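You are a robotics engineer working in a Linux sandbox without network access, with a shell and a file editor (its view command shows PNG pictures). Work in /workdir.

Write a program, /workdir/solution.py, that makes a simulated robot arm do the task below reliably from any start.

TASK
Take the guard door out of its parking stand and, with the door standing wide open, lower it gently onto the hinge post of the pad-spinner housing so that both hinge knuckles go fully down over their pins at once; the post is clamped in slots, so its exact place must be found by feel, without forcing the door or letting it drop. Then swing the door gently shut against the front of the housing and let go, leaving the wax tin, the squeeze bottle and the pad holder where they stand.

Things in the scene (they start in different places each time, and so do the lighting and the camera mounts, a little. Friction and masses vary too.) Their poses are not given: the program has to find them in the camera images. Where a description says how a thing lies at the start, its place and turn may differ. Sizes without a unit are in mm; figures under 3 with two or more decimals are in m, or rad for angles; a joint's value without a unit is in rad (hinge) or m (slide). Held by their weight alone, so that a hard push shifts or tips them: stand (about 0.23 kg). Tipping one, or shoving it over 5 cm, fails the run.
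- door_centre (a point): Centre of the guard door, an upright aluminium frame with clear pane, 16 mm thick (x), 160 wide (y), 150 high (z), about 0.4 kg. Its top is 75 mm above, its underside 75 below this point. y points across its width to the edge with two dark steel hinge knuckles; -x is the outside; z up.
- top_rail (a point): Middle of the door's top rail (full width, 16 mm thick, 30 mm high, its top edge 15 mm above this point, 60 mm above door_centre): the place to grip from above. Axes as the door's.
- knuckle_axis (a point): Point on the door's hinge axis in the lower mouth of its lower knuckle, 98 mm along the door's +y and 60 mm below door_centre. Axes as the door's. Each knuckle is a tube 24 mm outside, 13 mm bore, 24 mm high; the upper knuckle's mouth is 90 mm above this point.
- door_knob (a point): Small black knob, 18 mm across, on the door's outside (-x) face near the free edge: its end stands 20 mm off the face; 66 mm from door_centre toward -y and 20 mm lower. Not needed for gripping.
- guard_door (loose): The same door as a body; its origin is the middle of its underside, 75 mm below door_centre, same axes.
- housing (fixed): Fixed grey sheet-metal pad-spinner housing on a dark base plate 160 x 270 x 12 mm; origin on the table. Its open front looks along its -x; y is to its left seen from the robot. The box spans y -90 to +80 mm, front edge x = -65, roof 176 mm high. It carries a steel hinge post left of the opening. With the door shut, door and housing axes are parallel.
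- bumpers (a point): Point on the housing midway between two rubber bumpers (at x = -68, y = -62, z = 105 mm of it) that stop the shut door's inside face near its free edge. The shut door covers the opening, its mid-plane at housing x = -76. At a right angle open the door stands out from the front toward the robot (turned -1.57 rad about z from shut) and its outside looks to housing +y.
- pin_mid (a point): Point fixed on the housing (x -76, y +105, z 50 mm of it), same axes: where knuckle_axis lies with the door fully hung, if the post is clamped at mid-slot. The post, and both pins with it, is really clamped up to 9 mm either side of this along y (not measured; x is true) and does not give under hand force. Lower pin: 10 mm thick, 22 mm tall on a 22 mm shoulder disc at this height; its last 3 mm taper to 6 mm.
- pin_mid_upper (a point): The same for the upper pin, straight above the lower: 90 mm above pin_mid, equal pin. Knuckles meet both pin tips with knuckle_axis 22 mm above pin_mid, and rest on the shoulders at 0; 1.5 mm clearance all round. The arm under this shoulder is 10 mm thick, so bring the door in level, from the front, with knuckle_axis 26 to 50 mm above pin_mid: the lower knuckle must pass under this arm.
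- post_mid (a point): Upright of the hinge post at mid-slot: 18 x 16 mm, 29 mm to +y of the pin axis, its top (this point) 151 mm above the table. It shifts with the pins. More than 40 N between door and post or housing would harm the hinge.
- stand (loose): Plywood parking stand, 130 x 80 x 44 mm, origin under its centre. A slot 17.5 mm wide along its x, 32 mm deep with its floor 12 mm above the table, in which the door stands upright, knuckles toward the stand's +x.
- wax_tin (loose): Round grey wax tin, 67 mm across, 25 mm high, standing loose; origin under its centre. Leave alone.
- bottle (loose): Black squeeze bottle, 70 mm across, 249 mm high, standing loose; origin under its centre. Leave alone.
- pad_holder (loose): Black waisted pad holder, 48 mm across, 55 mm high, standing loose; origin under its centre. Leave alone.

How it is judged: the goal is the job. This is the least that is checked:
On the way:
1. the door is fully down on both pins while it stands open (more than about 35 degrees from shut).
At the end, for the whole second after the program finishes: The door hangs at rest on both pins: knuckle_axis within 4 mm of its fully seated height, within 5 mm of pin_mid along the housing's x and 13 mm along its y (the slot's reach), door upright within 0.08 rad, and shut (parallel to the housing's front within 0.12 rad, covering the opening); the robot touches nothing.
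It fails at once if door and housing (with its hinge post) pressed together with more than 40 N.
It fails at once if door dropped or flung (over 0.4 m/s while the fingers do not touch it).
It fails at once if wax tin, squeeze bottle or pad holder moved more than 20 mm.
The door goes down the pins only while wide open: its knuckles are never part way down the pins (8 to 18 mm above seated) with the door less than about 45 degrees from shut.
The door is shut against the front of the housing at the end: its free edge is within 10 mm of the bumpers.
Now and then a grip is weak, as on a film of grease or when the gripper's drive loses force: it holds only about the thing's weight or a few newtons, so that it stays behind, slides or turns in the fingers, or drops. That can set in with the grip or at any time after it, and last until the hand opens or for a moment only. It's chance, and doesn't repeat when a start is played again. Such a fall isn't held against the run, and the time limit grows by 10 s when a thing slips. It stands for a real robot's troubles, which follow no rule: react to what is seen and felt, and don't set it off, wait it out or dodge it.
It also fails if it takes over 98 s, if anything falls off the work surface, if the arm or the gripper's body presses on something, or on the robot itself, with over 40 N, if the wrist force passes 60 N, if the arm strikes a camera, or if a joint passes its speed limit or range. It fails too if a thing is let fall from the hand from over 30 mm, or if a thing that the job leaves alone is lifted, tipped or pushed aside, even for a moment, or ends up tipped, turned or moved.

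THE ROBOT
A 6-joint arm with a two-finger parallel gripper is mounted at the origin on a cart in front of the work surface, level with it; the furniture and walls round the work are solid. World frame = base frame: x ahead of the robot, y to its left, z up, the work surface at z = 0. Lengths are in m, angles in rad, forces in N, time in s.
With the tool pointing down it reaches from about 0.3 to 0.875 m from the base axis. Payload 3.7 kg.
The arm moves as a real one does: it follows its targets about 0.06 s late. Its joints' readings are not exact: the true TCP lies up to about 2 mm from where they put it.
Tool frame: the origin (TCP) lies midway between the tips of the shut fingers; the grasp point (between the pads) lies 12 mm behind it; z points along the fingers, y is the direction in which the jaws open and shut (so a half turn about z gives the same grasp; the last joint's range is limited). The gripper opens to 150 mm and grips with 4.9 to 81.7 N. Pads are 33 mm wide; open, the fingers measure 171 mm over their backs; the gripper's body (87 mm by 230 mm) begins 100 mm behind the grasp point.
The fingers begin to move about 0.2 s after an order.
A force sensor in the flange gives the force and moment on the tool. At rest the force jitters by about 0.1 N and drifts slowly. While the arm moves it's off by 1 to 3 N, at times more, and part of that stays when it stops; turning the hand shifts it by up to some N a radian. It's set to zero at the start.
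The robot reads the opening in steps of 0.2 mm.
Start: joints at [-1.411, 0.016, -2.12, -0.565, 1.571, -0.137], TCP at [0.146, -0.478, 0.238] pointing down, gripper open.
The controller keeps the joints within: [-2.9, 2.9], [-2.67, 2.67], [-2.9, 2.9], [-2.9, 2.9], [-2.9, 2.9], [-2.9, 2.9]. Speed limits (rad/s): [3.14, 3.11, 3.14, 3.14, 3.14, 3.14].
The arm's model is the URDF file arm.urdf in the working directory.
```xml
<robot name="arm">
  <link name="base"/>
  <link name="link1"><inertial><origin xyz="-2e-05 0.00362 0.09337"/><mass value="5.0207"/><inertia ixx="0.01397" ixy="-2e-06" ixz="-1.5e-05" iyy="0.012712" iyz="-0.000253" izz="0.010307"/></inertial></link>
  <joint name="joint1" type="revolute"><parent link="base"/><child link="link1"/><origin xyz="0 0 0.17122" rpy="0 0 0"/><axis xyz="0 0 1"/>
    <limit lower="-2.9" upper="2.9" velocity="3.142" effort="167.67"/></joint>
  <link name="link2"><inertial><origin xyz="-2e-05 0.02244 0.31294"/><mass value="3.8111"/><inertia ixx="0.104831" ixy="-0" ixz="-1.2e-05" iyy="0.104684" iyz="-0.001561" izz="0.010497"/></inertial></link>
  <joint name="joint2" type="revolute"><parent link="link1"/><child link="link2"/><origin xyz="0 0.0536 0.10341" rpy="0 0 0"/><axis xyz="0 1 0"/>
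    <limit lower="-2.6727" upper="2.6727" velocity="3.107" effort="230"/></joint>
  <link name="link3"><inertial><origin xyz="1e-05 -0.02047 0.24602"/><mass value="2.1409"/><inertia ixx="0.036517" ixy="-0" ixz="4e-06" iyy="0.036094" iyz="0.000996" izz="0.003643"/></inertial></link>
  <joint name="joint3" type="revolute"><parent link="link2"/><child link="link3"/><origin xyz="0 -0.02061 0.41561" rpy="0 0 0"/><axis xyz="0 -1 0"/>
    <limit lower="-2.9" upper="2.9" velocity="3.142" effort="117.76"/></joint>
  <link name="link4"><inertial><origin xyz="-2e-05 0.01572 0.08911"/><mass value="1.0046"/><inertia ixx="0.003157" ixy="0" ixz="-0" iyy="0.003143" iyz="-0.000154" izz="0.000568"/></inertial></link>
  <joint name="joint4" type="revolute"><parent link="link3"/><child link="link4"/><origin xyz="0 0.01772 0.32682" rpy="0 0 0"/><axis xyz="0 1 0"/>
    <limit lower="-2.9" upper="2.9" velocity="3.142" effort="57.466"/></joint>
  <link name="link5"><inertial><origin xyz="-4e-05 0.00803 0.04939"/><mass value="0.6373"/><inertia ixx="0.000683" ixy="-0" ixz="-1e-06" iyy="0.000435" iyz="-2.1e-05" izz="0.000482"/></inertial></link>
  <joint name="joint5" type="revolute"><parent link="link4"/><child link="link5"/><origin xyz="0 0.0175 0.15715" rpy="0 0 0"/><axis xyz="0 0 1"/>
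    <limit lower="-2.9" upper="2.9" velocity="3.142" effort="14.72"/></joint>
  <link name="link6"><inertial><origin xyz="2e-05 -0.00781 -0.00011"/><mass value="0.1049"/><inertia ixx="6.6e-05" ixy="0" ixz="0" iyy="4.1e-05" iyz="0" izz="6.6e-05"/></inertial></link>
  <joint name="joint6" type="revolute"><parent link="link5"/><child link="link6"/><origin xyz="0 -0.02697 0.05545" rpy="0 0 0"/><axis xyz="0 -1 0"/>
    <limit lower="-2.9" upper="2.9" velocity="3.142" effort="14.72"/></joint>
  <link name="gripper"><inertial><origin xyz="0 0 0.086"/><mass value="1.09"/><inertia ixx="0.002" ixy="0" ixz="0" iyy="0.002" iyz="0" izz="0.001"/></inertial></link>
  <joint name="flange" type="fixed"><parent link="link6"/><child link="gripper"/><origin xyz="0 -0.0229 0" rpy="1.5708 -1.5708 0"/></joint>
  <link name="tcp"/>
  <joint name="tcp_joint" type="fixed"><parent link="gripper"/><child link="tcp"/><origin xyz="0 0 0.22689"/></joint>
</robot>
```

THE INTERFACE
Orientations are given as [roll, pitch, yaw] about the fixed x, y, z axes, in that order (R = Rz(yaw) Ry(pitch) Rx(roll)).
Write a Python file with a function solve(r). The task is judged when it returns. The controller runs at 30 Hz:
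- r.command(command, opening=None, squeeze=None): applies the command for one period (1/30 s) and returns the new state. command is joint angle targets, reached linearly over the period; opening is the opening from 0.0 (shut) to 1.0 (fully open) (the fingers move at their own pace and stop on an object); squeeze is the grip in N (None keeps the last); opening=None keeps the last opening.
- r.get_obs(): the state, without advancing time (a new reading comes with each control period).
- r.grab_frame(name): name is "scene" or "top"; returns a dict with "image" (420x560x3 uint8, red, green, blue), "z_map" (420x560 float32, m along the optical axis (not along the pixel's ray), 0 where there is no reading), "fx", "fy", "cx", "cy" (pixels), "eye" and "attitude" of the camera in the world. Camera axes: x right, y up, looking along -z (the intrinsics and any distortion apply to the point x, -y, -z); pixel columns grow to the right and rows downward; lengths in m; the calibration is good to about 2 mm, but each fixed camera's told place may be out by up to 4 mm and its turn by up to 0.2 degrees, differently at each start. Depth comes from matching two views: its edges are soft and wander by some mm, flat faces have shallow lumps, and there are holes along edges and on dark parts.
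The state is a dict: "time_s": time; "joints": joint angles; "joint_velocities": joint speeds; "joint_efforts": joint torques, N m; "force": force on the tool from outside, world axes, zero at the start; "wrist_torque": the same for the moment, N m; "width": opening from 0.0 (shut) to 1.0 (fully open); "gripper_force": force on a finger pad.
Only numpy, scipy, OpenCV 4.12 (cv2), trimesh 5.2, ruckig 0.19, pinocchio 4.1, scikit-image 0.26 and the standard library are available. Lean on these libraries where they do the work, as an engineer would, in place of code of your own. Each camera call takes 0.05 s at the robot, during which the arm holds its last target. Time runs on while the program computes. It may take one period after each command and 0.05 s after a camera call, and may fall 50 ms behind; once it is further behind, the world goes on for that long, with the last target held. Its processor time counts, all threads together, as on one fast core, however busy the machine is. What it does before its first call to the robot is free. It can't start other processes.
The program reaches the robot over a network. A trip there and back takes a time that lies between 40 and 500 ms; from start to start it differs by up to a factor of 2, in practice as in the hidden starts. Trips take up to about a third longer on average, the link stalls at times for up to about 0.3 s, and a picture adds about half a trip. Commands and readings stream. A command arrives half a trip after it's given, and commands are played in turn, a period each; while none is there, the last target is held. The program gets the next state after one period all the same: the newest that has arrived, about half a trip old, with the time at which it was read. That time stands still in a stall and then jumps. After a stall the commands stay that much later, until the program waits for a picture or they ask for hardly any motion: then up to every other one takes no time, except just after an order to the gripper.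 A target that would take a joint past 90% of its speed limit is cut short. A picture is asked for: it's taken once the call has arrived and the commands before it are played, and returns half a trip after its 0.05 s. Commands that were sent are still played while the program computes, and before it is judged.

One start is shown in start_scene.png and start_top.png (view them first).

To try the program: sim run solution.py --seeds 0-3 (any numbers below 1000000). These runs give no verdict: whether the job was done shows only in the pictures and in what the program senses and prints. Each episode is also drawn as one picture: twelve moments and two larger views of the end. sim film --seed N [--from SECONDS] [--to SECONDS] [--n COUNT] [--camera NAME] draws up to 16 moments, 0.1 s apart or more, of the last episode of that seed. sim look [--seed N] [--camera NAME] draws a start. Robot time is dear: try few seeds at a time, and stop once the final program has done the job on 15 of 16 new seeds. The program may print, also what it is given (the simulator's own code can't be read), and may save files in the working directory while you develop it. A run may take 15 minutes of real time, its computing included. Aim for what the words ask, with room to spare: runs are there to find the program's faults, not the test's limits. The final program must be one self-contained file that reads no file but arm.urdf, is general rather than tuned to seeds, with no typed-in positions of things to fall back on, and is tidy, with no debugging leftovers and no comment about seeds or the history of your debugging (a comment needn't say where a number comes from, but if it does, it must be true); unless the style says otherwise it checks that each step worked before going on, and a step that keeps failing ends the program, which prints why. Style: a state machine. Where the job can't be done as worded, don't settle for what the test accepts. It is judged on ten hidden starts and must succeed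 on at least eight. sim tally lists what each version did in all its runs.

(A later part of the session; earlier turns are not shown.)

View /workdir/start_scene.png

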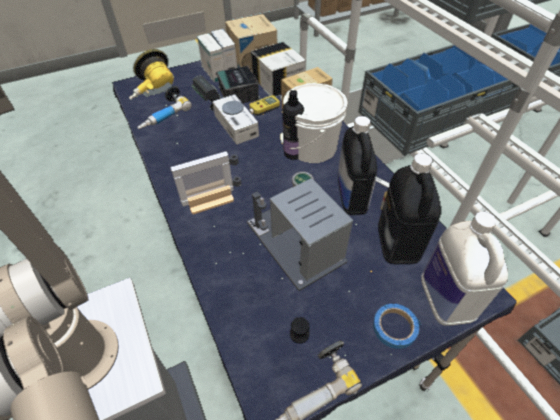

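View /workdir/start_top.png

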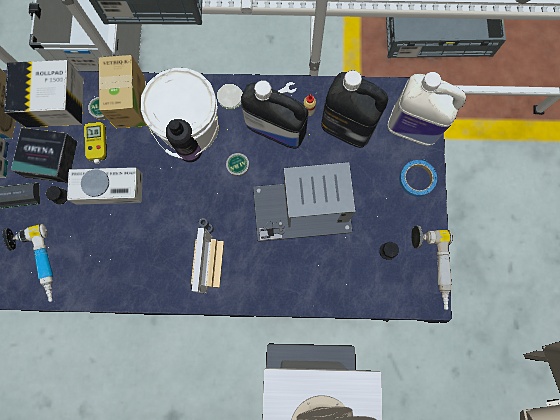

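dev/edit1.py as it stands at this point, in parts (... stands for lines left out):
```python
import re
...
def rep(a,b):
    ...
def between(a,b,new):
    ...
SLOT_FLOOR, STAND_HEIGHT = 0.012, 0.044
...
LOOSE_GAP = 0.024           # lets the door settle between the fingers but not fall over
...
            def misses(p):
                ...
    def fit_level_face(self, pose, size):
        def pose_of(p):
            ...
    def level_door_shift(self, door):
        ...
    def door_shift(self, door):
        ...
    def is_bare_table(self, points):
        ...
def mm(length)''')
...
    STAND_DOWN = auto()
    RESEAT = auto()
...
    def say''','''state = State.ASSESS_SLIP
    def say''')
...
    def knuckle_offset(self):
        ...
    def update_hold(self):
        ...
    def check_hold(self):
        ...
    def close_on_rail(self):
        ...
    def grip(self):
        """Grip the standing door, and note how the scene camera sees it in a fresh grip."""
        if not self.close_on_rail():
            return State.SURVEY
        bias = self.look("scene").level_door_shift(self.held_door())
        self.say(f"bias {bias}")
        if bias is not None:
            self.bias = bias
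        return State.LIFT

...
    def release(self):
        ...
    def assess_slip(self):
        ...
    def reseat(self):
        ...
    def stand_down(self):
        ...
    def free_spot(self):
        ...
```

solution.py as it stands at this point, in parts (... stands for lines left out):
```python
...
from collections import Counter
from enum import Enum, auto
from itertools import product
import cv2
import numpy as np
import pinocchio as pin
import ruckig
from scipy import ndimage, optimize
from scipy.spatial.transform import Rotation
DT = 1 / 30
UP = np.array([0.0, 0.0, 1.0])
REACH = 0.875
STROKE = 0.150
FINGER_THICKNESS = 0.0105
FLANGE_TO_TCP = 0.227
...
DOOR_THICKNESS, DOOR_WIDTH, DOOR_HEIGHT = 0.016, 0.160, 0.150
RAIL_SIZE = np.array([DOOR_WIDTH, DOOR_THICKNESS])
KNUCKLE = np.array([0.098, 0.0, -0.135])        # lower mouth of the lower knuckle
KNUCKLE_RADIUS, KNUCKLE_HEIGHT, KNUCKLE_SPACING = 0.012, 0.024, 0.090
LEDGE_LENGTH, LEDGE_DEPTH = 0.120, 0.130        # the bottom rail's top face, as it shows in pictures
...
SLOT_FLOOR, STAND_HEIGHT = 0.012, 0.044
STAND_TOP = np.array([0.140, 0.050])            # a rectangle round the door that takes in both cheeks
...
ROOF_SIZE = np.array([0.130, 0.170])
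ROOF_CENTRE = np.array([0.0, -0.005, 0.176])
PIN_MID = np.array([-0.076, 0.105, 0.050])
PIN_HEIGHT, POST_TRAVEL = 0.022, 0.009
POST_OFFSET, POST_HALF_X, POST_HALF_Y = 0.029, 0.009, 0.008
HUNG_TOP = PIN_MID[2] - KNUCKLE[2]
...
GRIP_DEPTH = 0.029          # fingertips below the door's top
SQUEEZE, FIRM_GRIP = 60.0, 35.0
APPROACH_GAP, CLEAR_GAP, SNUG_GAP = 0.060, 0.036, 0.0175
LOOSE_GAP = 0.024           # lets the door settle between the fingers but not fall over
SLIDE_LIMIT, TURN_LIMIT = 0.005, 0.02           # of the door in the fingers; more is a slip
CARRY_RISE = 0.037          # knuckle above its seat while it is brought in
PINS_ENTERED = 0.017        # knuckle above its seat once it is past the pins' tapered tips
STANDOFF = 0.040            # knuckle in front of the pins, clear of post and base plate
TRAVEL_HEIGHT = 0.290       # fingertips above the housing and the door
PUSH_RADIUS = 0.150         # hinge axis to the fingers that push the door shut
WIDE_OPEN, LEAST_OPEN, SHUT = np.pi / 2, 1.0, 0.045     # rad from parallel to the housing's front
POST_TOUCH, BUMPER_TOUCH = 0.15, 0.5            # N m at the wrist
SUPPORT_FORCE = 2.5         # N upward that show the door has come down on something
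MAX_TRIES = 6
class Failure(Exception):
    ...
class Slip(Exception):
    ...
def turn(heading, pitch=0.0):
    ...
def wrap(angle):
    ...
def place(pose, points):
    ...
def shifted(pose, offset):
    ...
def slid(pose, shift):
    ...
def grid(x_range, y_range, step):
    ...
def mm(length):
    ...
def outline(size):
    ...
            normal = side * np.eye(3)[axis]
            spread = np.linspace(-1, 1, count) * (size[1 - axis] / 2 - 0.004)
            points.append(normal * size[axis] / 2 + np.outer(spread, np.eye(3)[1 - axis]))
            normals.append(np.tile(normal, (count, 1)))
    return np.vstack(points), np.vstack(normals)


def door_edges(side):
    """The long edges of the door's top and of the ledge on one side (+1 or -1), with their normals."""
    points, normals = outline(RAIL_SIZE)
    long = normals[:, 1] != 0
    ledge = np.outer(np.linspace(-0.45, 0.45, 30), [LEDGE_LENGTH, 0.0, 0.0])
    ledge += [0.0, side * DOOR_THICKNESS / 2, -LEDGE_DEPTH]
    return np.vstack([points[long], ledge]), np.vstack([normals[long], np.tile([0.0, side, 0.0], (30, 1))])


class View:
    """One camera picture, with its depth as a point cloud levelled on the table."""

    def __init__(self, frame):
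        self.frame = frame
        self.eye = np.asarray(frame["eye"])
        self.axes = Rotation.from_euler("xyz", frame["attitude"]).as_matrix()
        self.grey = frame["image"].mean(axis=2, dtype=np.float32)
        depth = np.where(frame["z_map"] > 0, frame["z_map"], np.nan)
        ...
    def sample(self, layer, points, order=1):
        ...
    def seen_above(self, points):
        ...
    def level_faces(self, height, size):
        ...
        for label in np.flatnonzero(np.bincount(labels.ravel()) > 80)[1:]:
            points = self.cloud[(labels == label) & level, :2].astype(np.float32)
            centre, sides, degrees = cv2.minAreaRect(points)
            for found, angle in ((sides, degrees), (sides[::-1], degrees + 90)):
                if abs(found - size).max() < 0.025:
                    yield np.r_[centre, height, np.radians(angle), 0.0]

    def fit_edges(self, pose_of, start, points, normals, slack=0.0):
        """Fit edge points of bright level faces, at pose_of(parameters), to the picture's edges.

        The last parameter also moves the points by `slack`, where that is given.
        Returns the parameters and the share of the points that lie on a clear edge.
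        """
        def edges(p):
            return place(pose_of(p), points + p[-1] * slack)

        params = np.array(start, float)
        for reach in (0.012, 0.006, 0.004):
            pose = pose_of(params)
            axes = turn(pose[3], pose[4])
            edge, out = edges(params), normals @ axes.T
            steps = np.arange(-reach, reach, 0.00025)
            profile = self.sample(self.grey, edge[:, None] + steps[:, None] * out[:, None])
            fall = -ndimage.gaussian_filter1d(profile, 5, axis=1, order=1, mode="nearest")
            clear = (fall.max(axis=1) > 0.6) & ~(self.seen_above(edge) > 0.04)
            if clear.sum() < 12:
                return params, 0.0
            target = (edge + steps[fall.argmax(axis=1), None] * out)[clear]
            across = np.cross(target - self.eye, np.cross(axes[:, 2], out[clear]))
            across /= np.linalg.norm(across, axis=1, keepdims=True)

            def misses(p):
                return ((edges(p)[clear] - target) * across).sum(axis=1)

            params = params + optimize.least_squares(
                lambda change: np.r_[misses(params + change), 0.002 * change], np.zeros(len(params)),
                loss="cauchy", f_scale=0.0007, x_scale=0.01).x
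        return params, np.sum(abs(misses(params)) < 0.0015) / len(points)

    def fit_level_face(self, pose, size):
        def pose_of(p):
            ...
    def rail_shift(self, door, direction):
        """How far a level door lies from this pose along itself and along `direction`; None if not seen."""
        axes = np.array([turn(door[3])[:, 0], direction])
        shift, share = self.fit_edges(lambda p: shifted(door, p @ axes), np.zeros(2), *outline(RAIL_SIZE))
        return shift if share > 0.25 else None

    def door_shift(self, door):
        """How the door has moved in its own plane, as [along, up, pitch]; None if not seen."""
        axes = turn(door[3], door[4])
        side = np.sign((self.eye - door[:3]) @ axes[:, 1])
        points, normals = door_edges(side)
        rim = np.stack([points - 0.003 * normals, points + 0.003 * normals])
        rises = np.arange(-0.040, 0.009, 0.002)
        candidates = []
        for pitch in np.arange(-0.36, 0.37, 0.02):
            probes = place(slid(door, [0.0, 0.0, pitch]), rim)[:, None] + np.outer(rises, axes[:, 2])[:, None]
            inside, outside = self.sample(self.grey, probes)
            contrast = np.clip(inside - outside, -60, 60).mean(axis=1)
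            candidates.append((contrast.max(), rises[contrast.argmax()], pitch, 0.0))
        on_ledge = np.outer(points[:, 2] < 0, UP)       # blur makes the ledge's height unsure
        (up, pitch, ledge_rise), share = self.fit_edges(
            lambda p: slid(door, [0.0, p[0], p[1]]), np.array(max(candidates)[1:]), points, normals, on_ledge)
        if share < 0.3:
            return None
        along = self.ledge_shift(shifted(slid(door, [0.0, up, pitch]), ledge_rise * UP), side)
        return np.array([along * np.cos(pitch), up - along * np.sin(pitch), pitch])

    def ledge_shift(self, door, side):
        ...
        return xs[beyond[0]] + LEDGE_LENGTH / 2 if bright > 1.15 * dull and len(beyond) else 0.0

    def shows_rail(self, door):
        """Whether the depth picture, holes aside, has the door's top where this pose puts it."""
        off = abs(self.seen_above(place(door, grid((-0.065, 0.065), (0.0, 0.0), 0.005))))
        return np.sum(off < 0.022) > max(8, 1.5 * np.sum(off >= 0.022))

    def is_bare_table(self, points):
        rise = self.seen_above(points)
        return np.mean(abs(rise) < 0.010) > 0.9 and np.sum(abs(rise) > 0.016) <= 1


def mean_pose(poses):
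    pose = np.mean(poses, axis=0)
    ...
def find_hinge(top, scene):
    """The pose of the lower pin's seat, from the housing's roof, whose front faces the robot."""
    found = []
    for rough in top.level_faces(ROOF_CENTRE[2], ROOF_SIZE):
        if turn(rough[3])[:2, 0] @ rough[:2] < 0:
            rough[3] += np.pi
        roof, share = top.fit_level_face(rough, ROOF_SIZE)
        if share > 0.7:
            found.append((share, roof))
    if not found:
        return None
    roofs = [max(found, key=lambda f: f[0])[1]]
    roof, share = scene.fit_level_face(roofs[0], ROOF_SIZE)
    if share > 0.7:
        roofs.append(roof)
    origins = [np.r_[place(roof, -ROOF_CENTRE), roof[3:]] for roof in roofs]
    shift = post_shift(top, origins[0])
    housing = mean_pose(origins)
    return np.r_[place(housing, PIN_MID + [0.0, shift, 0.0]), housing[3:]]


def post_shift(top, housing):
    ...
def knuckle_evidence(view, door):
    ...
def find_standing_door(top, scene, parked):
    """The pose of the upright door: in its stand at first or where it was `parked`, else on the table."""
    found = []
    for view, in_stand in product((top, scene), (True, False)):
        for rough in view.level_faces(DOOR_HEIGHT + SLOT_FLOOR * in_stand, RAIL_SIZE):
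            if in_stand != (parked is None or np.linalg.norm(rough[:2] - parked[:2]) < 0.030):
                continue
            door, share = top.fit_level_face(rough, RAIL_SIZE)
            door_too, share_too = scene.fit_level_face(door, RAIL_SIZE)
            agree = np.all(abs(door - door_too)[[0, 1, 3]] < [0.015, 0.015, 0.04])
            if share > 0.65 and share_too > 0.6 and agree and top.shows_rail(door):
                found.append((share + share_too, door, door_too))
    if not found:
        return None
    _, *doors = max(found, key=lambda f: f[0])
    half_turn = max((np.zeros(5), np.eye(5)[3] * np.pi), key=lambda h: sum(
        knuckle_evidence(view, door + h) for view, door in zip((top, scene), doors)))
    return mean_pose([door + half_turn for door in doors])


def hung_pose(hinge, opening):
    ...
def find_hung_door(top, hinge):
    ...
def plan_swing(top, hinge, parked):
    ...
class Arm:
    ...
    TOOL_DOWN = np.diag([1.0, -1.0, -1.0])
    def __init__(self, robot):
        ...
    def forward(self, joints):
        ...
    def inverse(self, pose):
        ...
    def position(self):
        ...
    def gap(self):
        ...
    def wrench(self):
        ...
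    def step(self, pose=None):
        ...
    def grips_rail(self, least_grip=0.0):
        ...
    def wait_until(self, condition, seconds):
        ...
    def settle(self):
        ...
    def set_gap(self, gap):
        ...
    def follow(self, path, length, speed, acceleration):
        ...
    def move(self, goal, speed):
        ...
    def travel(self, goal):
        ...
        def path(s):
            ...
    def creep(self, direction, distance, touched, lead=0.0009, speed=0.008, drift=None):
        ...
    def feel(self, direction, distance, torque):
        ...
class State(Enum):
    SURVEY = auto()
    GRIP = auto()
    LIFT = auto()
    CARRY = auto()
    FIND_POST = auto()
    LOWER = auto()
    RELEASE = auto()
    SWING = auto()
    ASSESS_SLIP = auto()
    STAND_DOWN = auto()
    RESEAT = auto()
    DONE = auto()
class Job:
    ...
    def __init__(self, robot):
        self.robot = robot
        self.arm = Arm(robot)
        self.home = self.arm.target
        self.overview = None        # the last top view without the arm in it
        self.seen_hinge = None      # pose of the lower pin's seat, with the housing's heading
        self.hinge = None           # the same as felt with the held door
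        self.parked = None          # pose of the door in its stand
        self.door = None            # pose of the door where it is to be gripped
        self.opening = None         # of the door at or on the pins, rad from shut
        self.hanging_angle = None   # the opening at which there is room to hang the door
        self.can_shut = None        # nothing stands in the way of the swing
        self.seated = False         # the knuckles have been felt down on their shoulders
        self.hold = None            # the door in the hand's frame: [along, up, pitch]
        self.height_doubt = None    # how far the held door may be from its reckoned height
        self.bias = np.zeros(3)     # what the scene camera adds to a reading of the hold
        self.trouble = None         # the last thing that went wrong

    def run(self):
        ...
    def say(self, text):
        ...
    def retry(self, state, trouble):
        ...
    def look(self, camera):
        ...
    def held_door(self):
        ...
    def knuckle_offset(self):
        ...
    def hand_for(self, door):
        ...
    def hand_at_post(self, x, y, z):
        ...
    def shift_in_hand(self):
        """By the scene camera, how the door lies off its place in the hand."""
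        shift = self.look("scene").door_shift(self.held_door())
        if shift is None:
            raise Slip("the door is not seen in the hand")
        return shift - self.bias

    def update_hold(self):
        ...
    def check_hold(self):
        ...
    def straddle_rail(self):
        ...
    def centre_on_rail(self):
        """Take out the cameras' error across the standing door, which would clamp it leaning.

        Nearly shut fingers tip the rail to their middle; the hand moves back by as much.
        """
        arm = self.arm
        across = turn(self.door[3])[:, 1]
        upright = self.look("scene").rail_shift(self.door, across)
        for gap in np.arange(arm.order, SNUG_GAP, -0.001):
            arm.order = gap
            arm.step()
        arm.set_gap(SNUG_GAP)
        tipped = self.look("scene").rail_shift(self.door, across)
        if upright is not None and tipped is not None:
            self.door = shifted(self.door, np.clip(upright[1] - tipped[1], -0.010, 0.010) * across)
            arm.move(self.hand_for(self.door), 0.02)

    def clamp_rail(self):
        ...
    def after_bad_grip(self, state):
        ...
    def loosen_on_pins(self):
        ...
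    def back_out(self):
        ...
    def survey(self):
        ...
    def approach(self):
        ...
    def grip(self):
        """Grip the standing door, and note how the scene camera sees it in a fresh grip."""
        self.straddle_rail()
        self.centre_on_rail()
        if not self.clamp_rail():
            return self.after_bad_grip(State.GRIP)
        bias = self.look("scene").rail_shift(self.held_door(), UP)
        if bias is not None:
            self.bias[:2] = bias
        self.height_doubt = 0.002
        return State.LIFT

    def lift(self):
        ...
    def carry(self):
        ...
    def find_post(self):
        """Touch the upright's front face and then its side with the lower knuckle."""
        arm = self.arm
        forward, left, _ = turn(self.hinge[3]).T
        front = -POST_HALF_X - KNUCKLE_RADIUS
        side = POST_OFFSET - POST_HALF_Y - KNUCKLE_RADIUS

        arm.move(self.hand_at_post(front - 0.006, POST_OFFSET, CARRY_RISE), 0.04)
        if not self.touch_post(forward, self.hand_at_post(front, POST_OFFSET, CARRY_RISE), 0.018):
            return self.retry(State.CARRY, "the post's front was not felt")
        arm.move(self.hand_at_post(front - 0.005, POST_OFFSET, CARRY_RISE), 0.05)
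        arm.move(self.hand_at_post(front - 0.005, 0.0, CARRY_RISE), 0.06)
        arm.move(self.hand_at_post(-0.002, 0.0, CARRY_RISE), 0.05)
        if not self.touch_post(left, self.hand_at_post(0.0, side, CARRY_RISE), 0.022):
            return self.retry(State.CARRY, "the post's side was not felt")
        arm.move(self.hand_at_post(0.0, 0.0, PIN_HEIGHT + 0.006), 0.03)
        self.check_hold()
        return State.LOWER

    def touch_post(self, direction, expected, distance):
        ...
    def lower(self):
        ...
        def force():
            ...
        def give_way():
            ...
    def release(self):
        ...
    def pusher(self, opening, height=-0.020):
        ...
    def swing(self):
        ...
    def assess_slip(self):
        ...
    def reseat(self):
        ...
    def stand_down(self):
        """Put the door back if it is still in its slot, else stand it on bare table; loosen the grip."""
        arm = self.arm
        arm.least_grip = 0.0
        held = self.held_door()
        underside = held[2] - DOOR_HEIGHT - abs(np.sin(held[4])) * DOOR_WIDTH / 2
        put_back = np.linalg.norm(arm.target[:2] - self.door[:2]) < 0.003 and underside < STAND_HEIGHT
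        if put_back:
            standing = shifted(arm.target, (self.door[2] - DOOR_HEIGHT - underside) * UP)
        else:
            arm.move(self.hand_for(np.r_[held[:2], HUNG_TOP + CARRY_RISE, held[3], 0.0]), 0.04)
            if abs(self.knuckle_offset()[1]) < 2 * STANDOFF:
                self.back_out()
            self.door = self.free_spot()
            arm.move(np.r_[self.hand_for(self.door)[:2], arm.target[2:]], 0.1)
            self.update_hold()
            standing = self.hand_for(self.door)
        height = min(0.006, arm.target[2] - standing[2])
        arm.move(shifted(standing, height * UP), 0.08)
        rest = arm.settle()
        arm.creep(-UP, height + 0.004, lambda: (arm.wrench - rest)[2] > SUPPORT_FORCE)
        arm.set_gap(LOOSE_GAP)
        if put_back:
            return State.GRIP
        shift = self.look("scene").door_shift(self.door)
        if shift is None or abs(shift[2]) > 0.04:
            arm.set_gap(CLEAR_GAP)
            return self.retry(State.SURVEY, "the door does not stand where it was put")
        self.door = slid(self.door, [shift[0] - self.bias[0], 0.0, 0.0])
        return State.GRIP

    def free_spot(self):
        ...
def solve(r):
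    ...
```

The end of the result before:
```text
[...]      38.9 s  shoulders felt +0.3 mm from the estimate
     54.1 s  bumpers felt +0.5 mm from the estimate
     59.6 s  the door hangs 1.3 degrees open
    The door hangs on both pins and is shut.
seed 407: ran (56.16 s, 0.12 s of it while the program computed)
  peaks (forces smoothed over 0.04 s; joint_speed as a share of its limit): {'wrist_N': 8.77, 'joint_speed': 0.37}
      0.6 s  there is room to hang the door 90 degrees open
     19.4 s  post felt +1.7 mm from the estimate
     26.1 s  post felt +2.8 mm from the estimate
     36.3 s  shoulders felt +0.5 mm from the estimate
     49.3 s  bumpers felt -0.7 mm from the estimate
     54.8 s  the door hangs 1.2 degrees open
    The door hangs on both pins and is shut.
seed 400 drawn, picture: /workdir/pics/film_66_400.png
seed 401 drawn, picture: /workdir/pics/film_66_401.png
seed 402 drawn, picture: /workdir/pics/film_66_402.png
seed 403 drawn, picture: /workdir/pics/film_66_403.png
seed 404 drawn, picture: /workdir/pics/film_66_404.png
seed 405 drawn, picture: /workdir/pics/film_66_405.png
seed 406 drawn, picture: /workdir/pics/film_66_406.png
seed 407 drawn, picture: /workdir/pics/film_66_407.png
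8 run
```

```bash
cd /workdir; cat > dev/run3.py <<'E'
exec(open('/workdir/dev/run2.py').read())
def stop(s): raise solution.Failure('enough')
solution.Job.find_post=stop;solution.Job.stand_down=stop
E
sim run dev/run3.py --seeds 400,401 | tee /tmp/o; python - <<'E'
import pickle,cv2,numpy as np,re
rows=[]
for p in re.findall(r'/workdir/data/r_\d+.pkl',open('/tmp/o').read()):
  log,fr,m=pickle.load(open(p,'rb'))
  ims=[cv2.resize(f['image'][90:330,140:330,::-1],None,fx=3,fy=3,interpolation=cv2.INTER_CUBIC) for f in fr if f['name']=='scene'][3:7]
  rows.append(np.hstack(ims+[ims[0]*0]*(4-len(ims))))
cv2.imwrite('/workdir/pics/z1.png',np.vstack(rows))
E
python dev/plot.py $(grep -o 'data/r_[0-9]*.pkl' /tmp/o | tail -1) 140
```

View /workdir/pics/z1.png

View /workdir/pics/plot.png

```text
seed 400: ran (16.13 s, 0.17 s of it while the program computed)
  peaks (forces smoothed over 0.04 s; joint_speed as a share of its limit): {'wrist_N': 5.22, 'joint_speed': 0.36}
  printed:
      0.0 s  SURVEY
      0.7 s  there is room to hang the door 90 degrees open
      3.9 s  GRIP
      9.2 s  LIFT
       in hand [10.8 -0.  -3.9] bias [-5.8  0.8  0. ]
     10.9 s  CARRY
       in hand [-12.7 -23.5  -4.2] bias [-5.8  0.8  0. ]
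     14.1 s  slip: the door has moved -23.5 mm and -0.004 rad in the fingers
     14.1 s  ASSESS_SLIP
       in hand [-12.7 -25.3  -0.8] bias [-5.8  0.8  0. ]
     14.7 s  STAND_DOWN
    Stopped: enough
    saved /workdir/data/r_32974.pkl
seed 401: ran (17.86 s, 0.16 s of it while the program computed)
  peaks (forces smoothed over 0.04 s; joint_speed as a share of its limit): {'wrist_N': 4.75, 'joint_speed': 0.36}
  printed:
      0.0 s  SURVEY
      0.6 s  there is room to hang the door 90 degrees open
      3.9 s  GRIP
      9.2 s  LIFT
       in hand [ 1.  -0.3  0.3] bias [ 1.  -4.5  0. ]
     10.9 s  CARRY
       in hand [ 0.  -2.  -2.9] bias [ 1.  -4.5  0. ]
     16.4 s  FIND_POST
    Stopped: enough
    saved /workdir/data/r_34479.pkl
seed 400 drawn, picture: /workdir/pics/film_68_400.png
seed 401 drawn, picture: /workdir/pics/film_68_401.png
2 run
[(0, 'SURVEY'), (93, 'GRIP'), (218, 'LIFT'), (257, 'CARRY'), (411, 'FIND_POST')] 411
```

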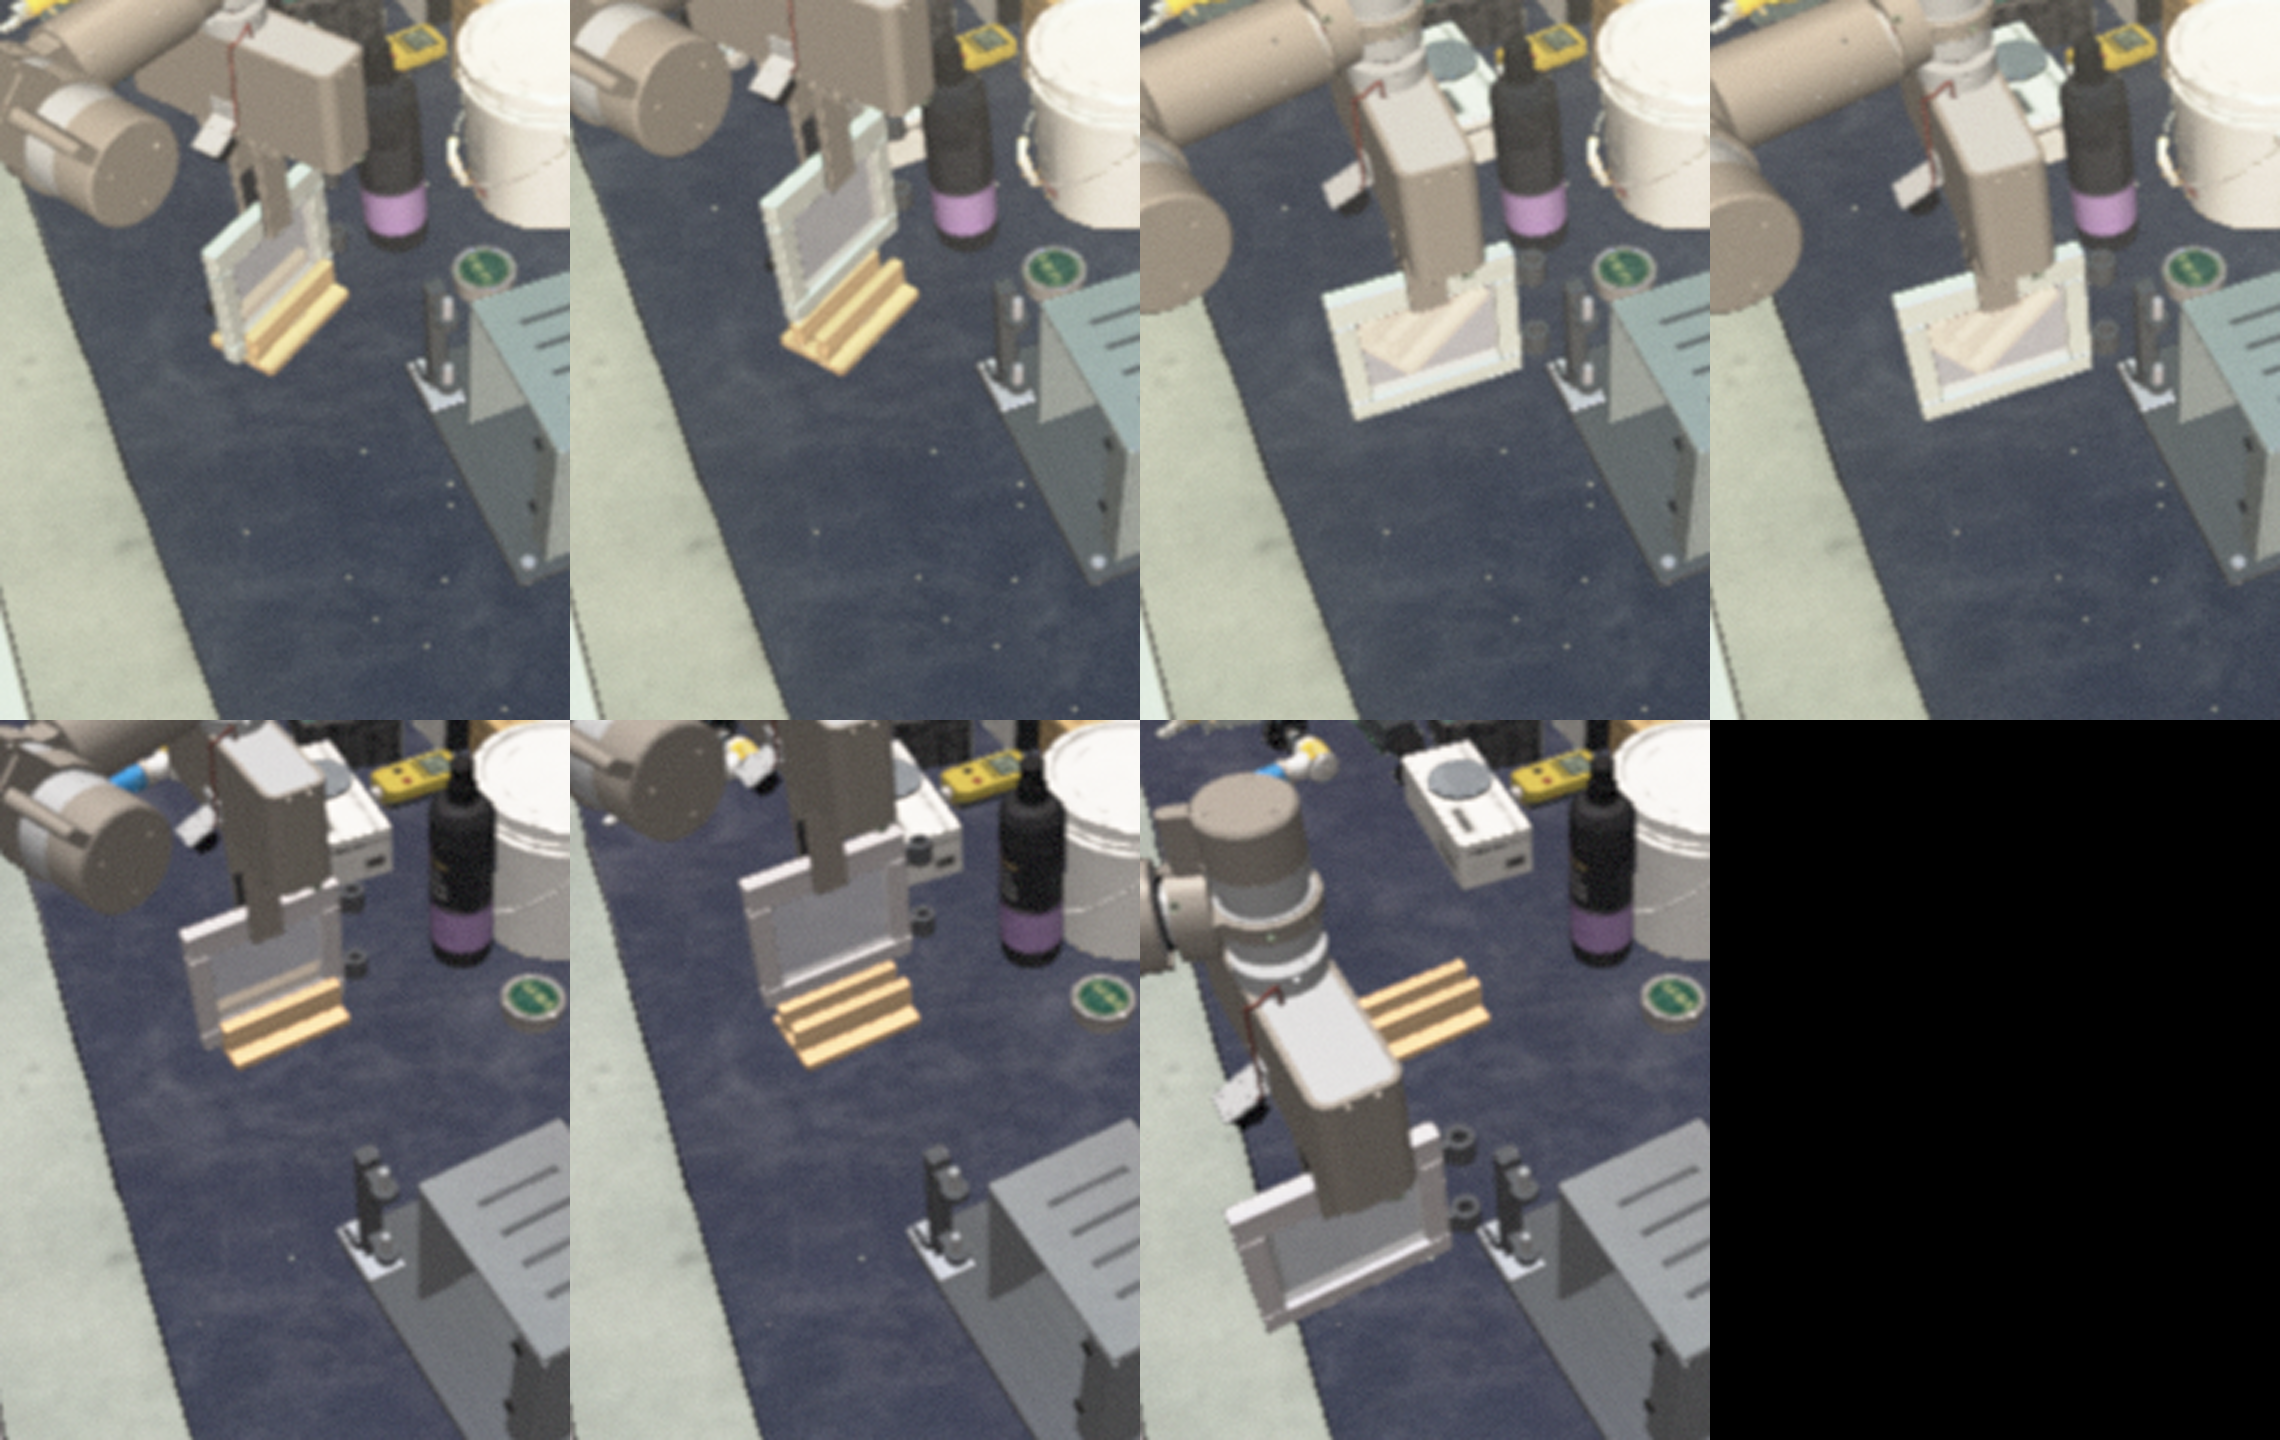

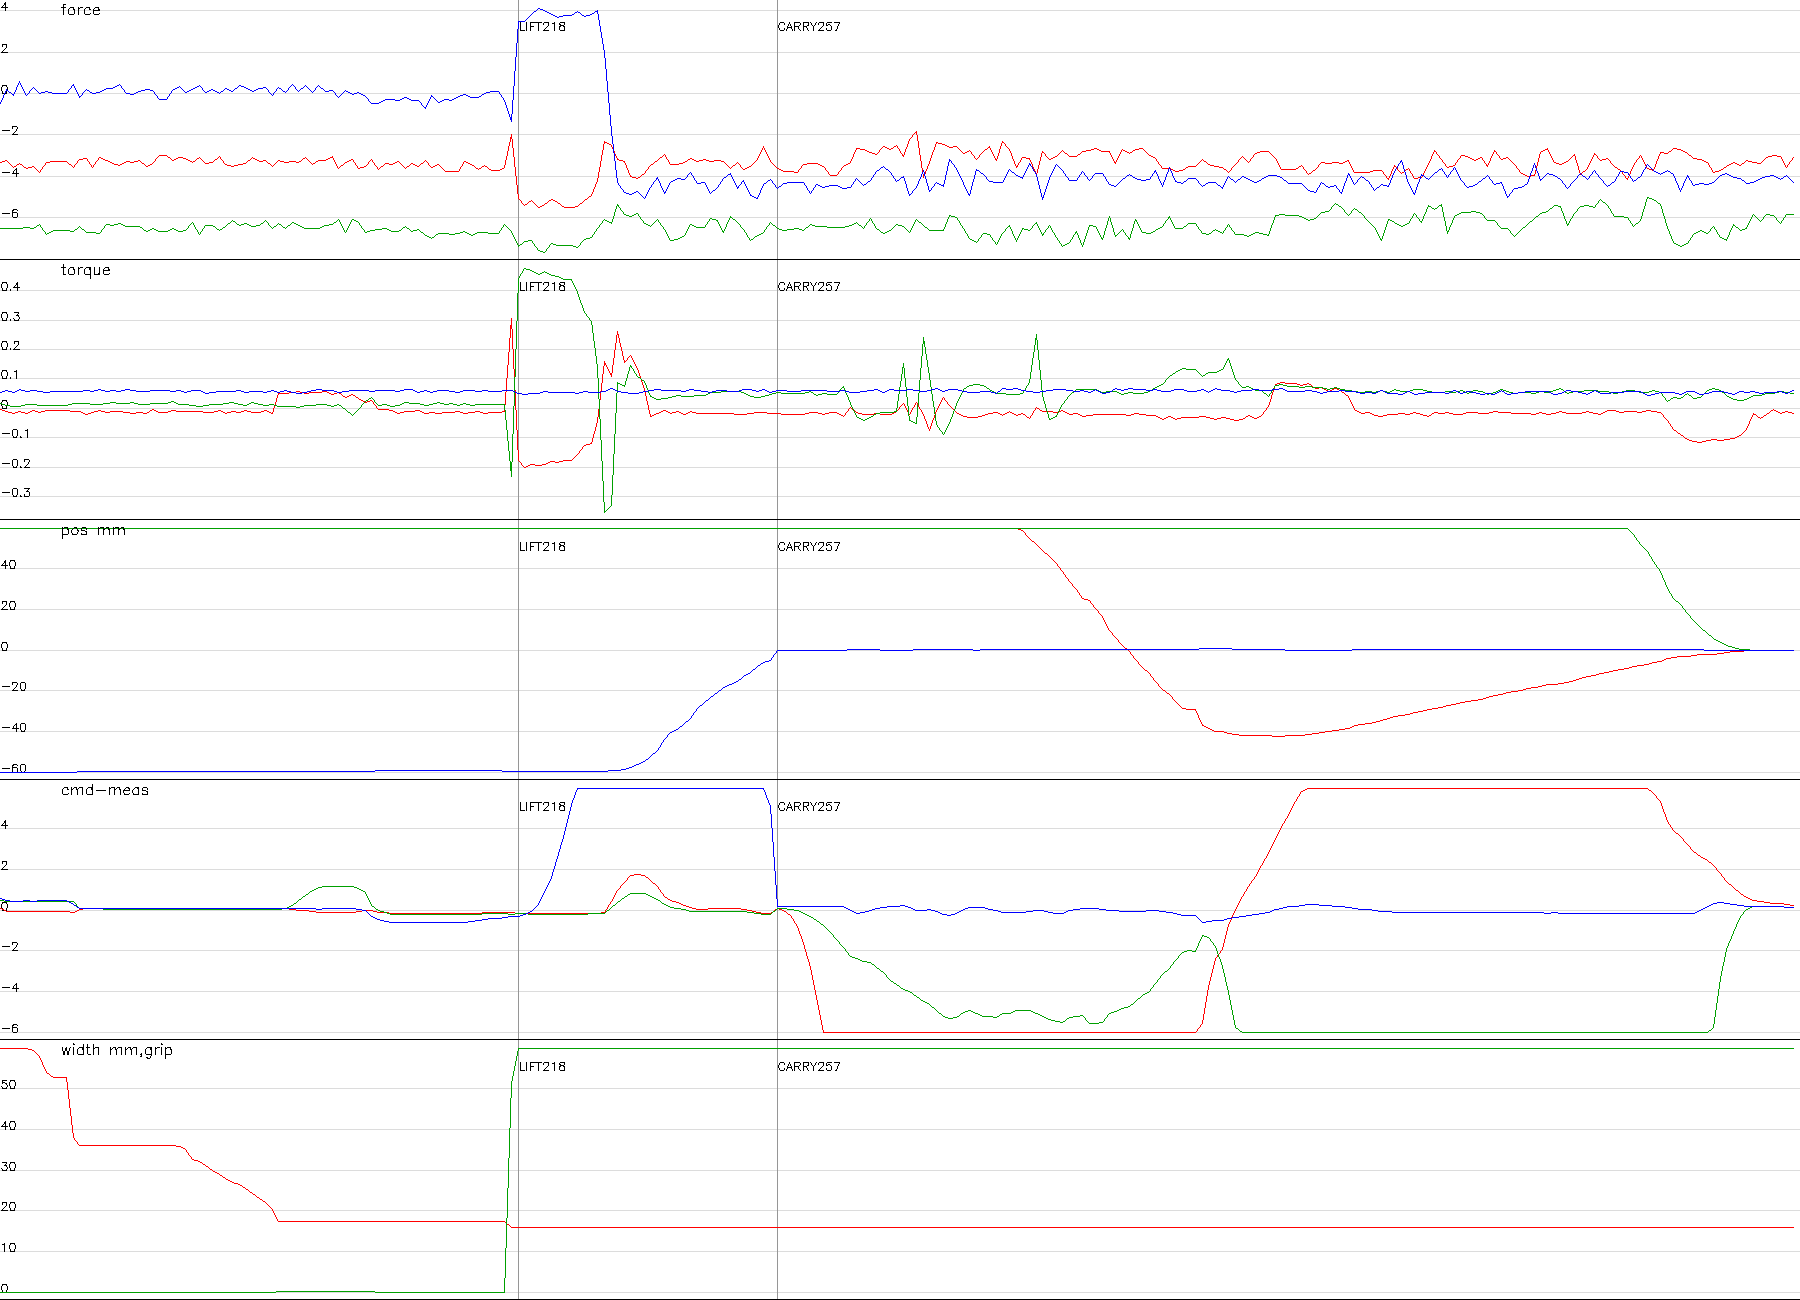

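```bash
cd /workdir; python - <<'E'
exec(open('dev/ed.py').read())
between('def door_edges','class View:','''def door_edges(side):
    """The long edges of the door's top, and of its ledge and underside on one side (+1 or -1).

    In any light some of them show: the top and ledge against the side, the side against the table.
    """
    points, normals = outline(RAIL_SIZE)
    long = normals[:, 1] != 0
    low = np.array([(x * LEDGE_LENGTH, side * DOOR_THICKNESS / 2, -depth)
                    for depth in (LEDGE_DEPTH, DOOR_HEIGHT) for x in np.linspace(-0.45, 0.45, 24)])
    return np.vstack([points[long], low]), np.vstack([normals[long], np.tile([0.0, side, 0.0], (len(low), 1))])


''')
rep('normals, slack=0.0):','normals, slack=0.0, reaches=(0.012, 0.006, 0.004)):')
rep('for reach in (0.012, 0.006, 0.004):','for reach in reaches:')
between('        on_ledge = np.outer','        along = self.ledge_shift','''        low = np.outer(points[:, 2] < 0, UP)        # blur makes the low edges' height unsure
        (up, pitch, ledge_rise), share = self.fit_edges(
            lambda p: slid(door, [0.0, p[0], p[1]]), np.array(max(candidates)[1:]), points, normals,
            slack=low, reaches=(0.005, 0.004))
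        if share < 0.25:
            return None
''')
rep('''        """How far a level door lies from this pose along itself and along `direction`; None if not seen."""''','''        """How far a level door lies from this pose along `direction`; None if not seen."""''')
rep('return shift if share > 0.25 else None','return shift[1] if share > 0.17 else None')
rep('upright[1] - tipped[1]','upright - tipped')
rep('self.bias[:2] = bias','self.bias = bias')
rep('''self.bias = np.zeros(3)     # what the scene camera adds to a reading of the hold''','''self.bias = 0.0             # what the scene camera adds to the held door's height''')
rep('return shift - self.bias','return shift - [0.0, self.bias, 0.0]')
rep('[shift[0] - self.bias[0], 0.0, 0.0]','[shift[0], 0.0, 0.0]')
between('''        """Whether the depth picture, holes''','    def is_bare_table','''        """Whether the depth picture, holes aside, has the door's top where this pose puts it."""
        off = abs(self.seen_above(place(door, grid((-0.065, 0.065), (0.0, 0.0), 0.005))))
        return np.sum(off < 0.022) > max(8, 1.5 * np.sum(off >= 0.022))

    def shows_thin_wall(self, door):
        """Whether the depth picture has the door's top there, and nothing as high on either side."""
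        beside = place(door, grid((-0.040, 0.040), (-0.040, 0.040), 0.010))
        beside = beside[abs((beside - door[:3]) @ turn(door[3])[:, 1]) > 0.035]
        return self.shows_rail(door) and np.mean(self.seen_above(beside) < -0.050) > 0.7

''')
between('        beside = place(door, grid((-0.040','        return self.shows_rail(door) and','''        beside = place(door, list(product(np.linspace(-0.04, 0.04, 9), (-0.04, 0.04), [0.0])))
''')
rep('share > 0.65 and share_too > 0.6 and agree and top.shows_rail(door)','min(share, share_too) > 0.4 and agree and top.shows_thin_wall(door)')
rep('''        if share > 0.7:
            found.append''','''        if share > 0.6:
            found.append''')
rep('''    if share > 0.7:
        roofs''','''    if share > 0.6:
        roofs''')
rep('front - 0.006, POST_OFFSET','front - 0.009, POST_OFFSET');rep('CARRY_RISE), 0.018)','CARRY_RISE), 0.021)')
save()
E
cat > dev/tv.py <<'E'
import sys;sys.path[:0]=['/workdir']
from solution import *
import pickle,glob,time
np.set_printoptions(precision=4,suppress=True)
for p in sys.argv[1:]:
  log,fr,m=pickle.load(open(p,'rb'));print(p[-11:],end=' ')
  class R:
    def get_obs(s): return log[0][2]
  A=Arm(R());mk={i:t for i,t in m};b=0
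  for f in fr[2:]:
        if f['name']!='scene':continue
        M=A.forward(log[f['i']-1][0]);pose=np.r_[M.translation+UP*.029,np.arctan2(*M.rotation[1::-1,0]),0];v=View(f)
        if mk.get(f['i'])=='LIFT':b=v.rail_shift(pose,UP)
        elif log[f['i']-1][1]==0 and pose[2]<.25:
            s=v.door_shift(pose);print(s if s is None else mm(s-[0,b,0]),end=' ')
  print()
E
OMP_NUM_THREADS=1 python dev/tv.py data/[rn]_*.pkl data/i_32379.pkl data/i_34200.pkl; OMP_NUM_THREADS=1 python - <<'E'
import sys;sys.path[:0]=['/workdir']
from solution import *
import pickle,glob,time
np.set_printoptions(precision=4,suppress=True,linewidth=200)
for p in sorted(glob.glob('/workdir/data/[gri]_*.pkl')):
    l,fr,m=pickle.load(open(p,'rb'));parked=None;h=None;out=[]
    for i,f in enumerate(fr):
      if f['name']=='top':
        t=time.time();a,b=View(f),View(fr[i+1])
        if h is None:h=find_hinge(a,b)
        o=find_hung_door(a,h);d=find_standing_door(a,b,parked)
        if parked is None: parked=d
        out.append('H'*(o is not None)+'S'*(d is not None))
    print(p[-11:],out,h[[0,1,3]],parked[[0,1,3]],[round(v.fit_level_face(parked,RAIL_SIZE)[1],2) for v in map(View,fr[:2])])
E
```

```text
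n_32756.pkl [1.  4.8 5. ] [-4.   5.  -0.6] [0.  5.4 2.5] [1.  5.4 6.8] [0.5 5.5 1. ] 
r_30577.pkl [ 4.  -0.   2.1] [ 3.  -1.9  7.8] [ 3.  -2.4  9.7] [ 3.5 -2.4  2.7] 
r_30967.pkl [ 2.5 -5.7 23.7] [ 1.5 -5.6 23.7] [ 2.5 -5.5  1.3] [0.  0.1 0.7] [ 0.5 -0.4  1.9] [ 0.  -0.7  4.8] [ 0.5 -0.1 -1.4] 
r_31057.pkl [-5.  -0.2 -1.9] [-4.5 -0.3 -2.8] [-4.5  0.2 -6.2] [-3.5 -0.4 -2.3] [-3.  -0.6  2.6] [-3.5 -0.3  0.2] [-4.5 -0.1 -2.1] [-5.   0.2 -9.4] [-5.5  0.2 -9. ] 
r_31275.pkl [ 5.5 -0.4  4.1] [ 3.5 -0.3  2.1] [ 3.5 -0.6  4.4] [ 3.  -0.2 -0.1] 
r_31501.pkl [-3.5 -0.3 -6.4] [-1.  -0.3 -1.9] [-1.5 -0.  -5.4] [-0.5 -0.4 -1.9] 
r_31530.pkl [ -2.5  -0.7 -10.9] [ 0.5 -2.1 -2.4] [ 1.  -2.  -6.6] [ 1.5 -2.4 -6.6] 
r_32379.pkl [ 1.5 -0.1 -5.5] [-1.5 -0.2 -6.5] [-2.   0.4 -6.7] [ 1.   0.7 -3.6] 
r_32530.pkl [-3.5 -0.3 -2. ] [-3.5 -1.2 -1.2] [-4.5 -0.8 -2.8] [-3.5 -0.6 -3.7] 
r_32756.pkl [-4.  -0.1 -0.6] [-4.  -0.9 -0.9] [-3.5 -0.9  3.5] [-3.5 -0.9  0.8] [-3.5 -0.6 -3.9] [-11.   -0.8  -1.3] [-11.5  -0.4  -1.6] [-12.   -0.3  -1.9] [-10.5  -0.3  -2.6] 
r_32974.pkl [ 5.  -0.1 -2.3] [0.  1.1 2.3] [0.  1.  2.3] 
r_33853.pkl [ 0.  -1.7 28.3] [-3.5 -1.5  3.4] [-2.5 -2.2  3.3] [-3.  -1.8  0.7] 
r_34078.pkl [-2.5 -0.1 -4.3] [-4.  -0.1 -2.5] [-0.5 -0.4 -2.8] [-0.5  0.2 -6.9] [ 0.  -0.  -7.3] 
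r_34200.pkl [1.  0.2 4.8] [ 0.5 -0.3  2.5] [ 1.  -0.7  3. ] [ 1.  -0.3 -2.3] 
r_34225.pkl [ 0.  -0.3  3.9] [-0.5 -2.1 -0.8] [-0.5 -1.7  1.1] [-0.5 -1.9 -3.3] 
r_34479.pkl [ 2.  -0.3 -0.9] [ 1.  -2.  -2.2] 
i_32379.pkl [ 1.5  0.1 -6.6] [-1.5  0.2 -5.3] [ -1.  -12.1 -88.9] [ -1.  -12.1 -87.4] [ -0.5 -16.5  16.6] [ 2.5 -0.7 -5.7] [ 3.  -0.7 -6. ] [ 2.5 -0.6 -6. ] [ 3.5  0.2 -9.9] 
i_34200.pkl [ -1.  -41.2   3.3] [ 1.5 -0.1  4.1] [ 2.  -0.5  3. ] [ 1.5 -0.8  4.2] [ 1.5 -0.5 -1.6] 
g_31541.pkl ['S'] [0.5084 0.0098 0.0956] [ 0.4652  0.2131 -0.3994] [np.float64(1.0), np.float64(1.0)]
g_33137.pkl ['S'] [0.4874 0.0317 0.145 ] [ 0.4413  0.2264 -0.2319] [np.float64(0.96), np.float64(1.0)]
g_34052.pkl ['S'] [0.4716 0.0803 0.1596] [ 0.4805  0.2628 -0.2523] [np.float64(0.42), np.float64(1.0)]
i_31501.pkl ['S', 'S', 'S', 'S', 'S', 'H'] [ 0.5964  0.0322 -0.0862] [ 0.5176  0.1857 -0.4964] [np.float64(1.0), np.float64(1.0)]
i_32379.pkl ['S', 'H'] [ 0.5869  0.0833 -0.0489] [0.4308 0.298  0.4359] [np.float64(1.0), np.float64(1.0)]
i_34200.pkl ['S', 'S', 'H'] [ 0.4887  0.0443 -0.1098] [ 0.4948  0.2817 -0.0301] [np.float64(0.99), np.float64(1.0)]
i_34225.pkl ['S', '', '', '', '', ''] [ 0.6259  0.0899 -0.1687] [0.394  0.3313 0.4135] [np.float64(1.0), np.float64(1.0)]
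r_30577.pkl ['S', 'H'] [0.5338 0.0259 0.0272] [ 0.4585  0.372  -0.1659] [np.float64(1.0), np.float64(1.0)]
r_30967.pkl ['S', 'H'] [ 0.5255  0.0599 -0.1826] [ 0.5042  0.2287 -0.2469] [np.float64(0.92), np.float64(1.0)]
r_31057.pkl ['S'] [0.5916 0.1201 0.1107] [ 0.3969  0.301  -0.144 ] [np.float64(0.86), np.float64(1.0)]
r_31275.pkl ['S', 'H'] [ 0.5844  0.2183 -0.1129] [0.4087 0.3902 0.5096] [np.float64(0.76), np.float64(1.0)]
r_31501.pkl ['S', 'H'] [ 0.5964  0.0322 -0.0862] [ 0.5176  0.1857 -0.4964] [np.float64(1.0), np.float64(1.0)]
r_31530.pkl ['S', 'H'] [0.5842 0.1666 0.1161] [ 0.3979  0.2185 -0.4569] [np.float64(1.0), np.float64(1.0)]
r_32379.pkl ['S', 'H'] [ 0.5869  0.0833 -0.0489] [0.4308 0.298  0.4359] [np.float64(1.0), np.float64(1.0)]
r_32530.pkl ['S', 'H'] [ 0.6003  0.0924 -0.1654] [0.4157 0.381  0.2112] [np.float64(0.99), np.float64(1.0)]
r_32756.pkl ['S', 'H'] [0.5984 0.16   0.0029] [0.4144 0.3778 0.2549] [np.float64(0.69), np.float64(1.0)]
r_32974.pkl ['S'] [ 0.5928  0.1393 -0.0487] [0.4886 0.3258 0.5468] [np.float64(0.72), np.float64(0.99)]
r_33853.pkl ['S', 'H'] [ 0.581   0.0448 -0.1982] [0.4747 0.2302 0.087 ] [np.float64(0.85), np.float64(1.0)]
r_34078.pkl ['S', 'H'] [0.6028 0.0803 0.0347] [ 0.5119  0.2807 -0.2729] [np.float64(0.72), np.float64(1.0)]
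r_34200.pkl ['S', 'H'] [ 0.4887  0.0443 -0.1098] [ 0.4948  0.2817 -0.0301] [np.float64(0.99), np.float64(1.0)]
r_34225.pkl ['S', 'H'] [ 0.6259  0.0899 -0.1687] [0.394  0.3313 0.4135] [np.float64(1.0), np.float64(1.0)]
r_34479.pkl ['S'] [0.4839 0.0065 0.1421] [0.4847 0.3394 0.1708] [np.float64(0.7), np.float64(1.0)]
```

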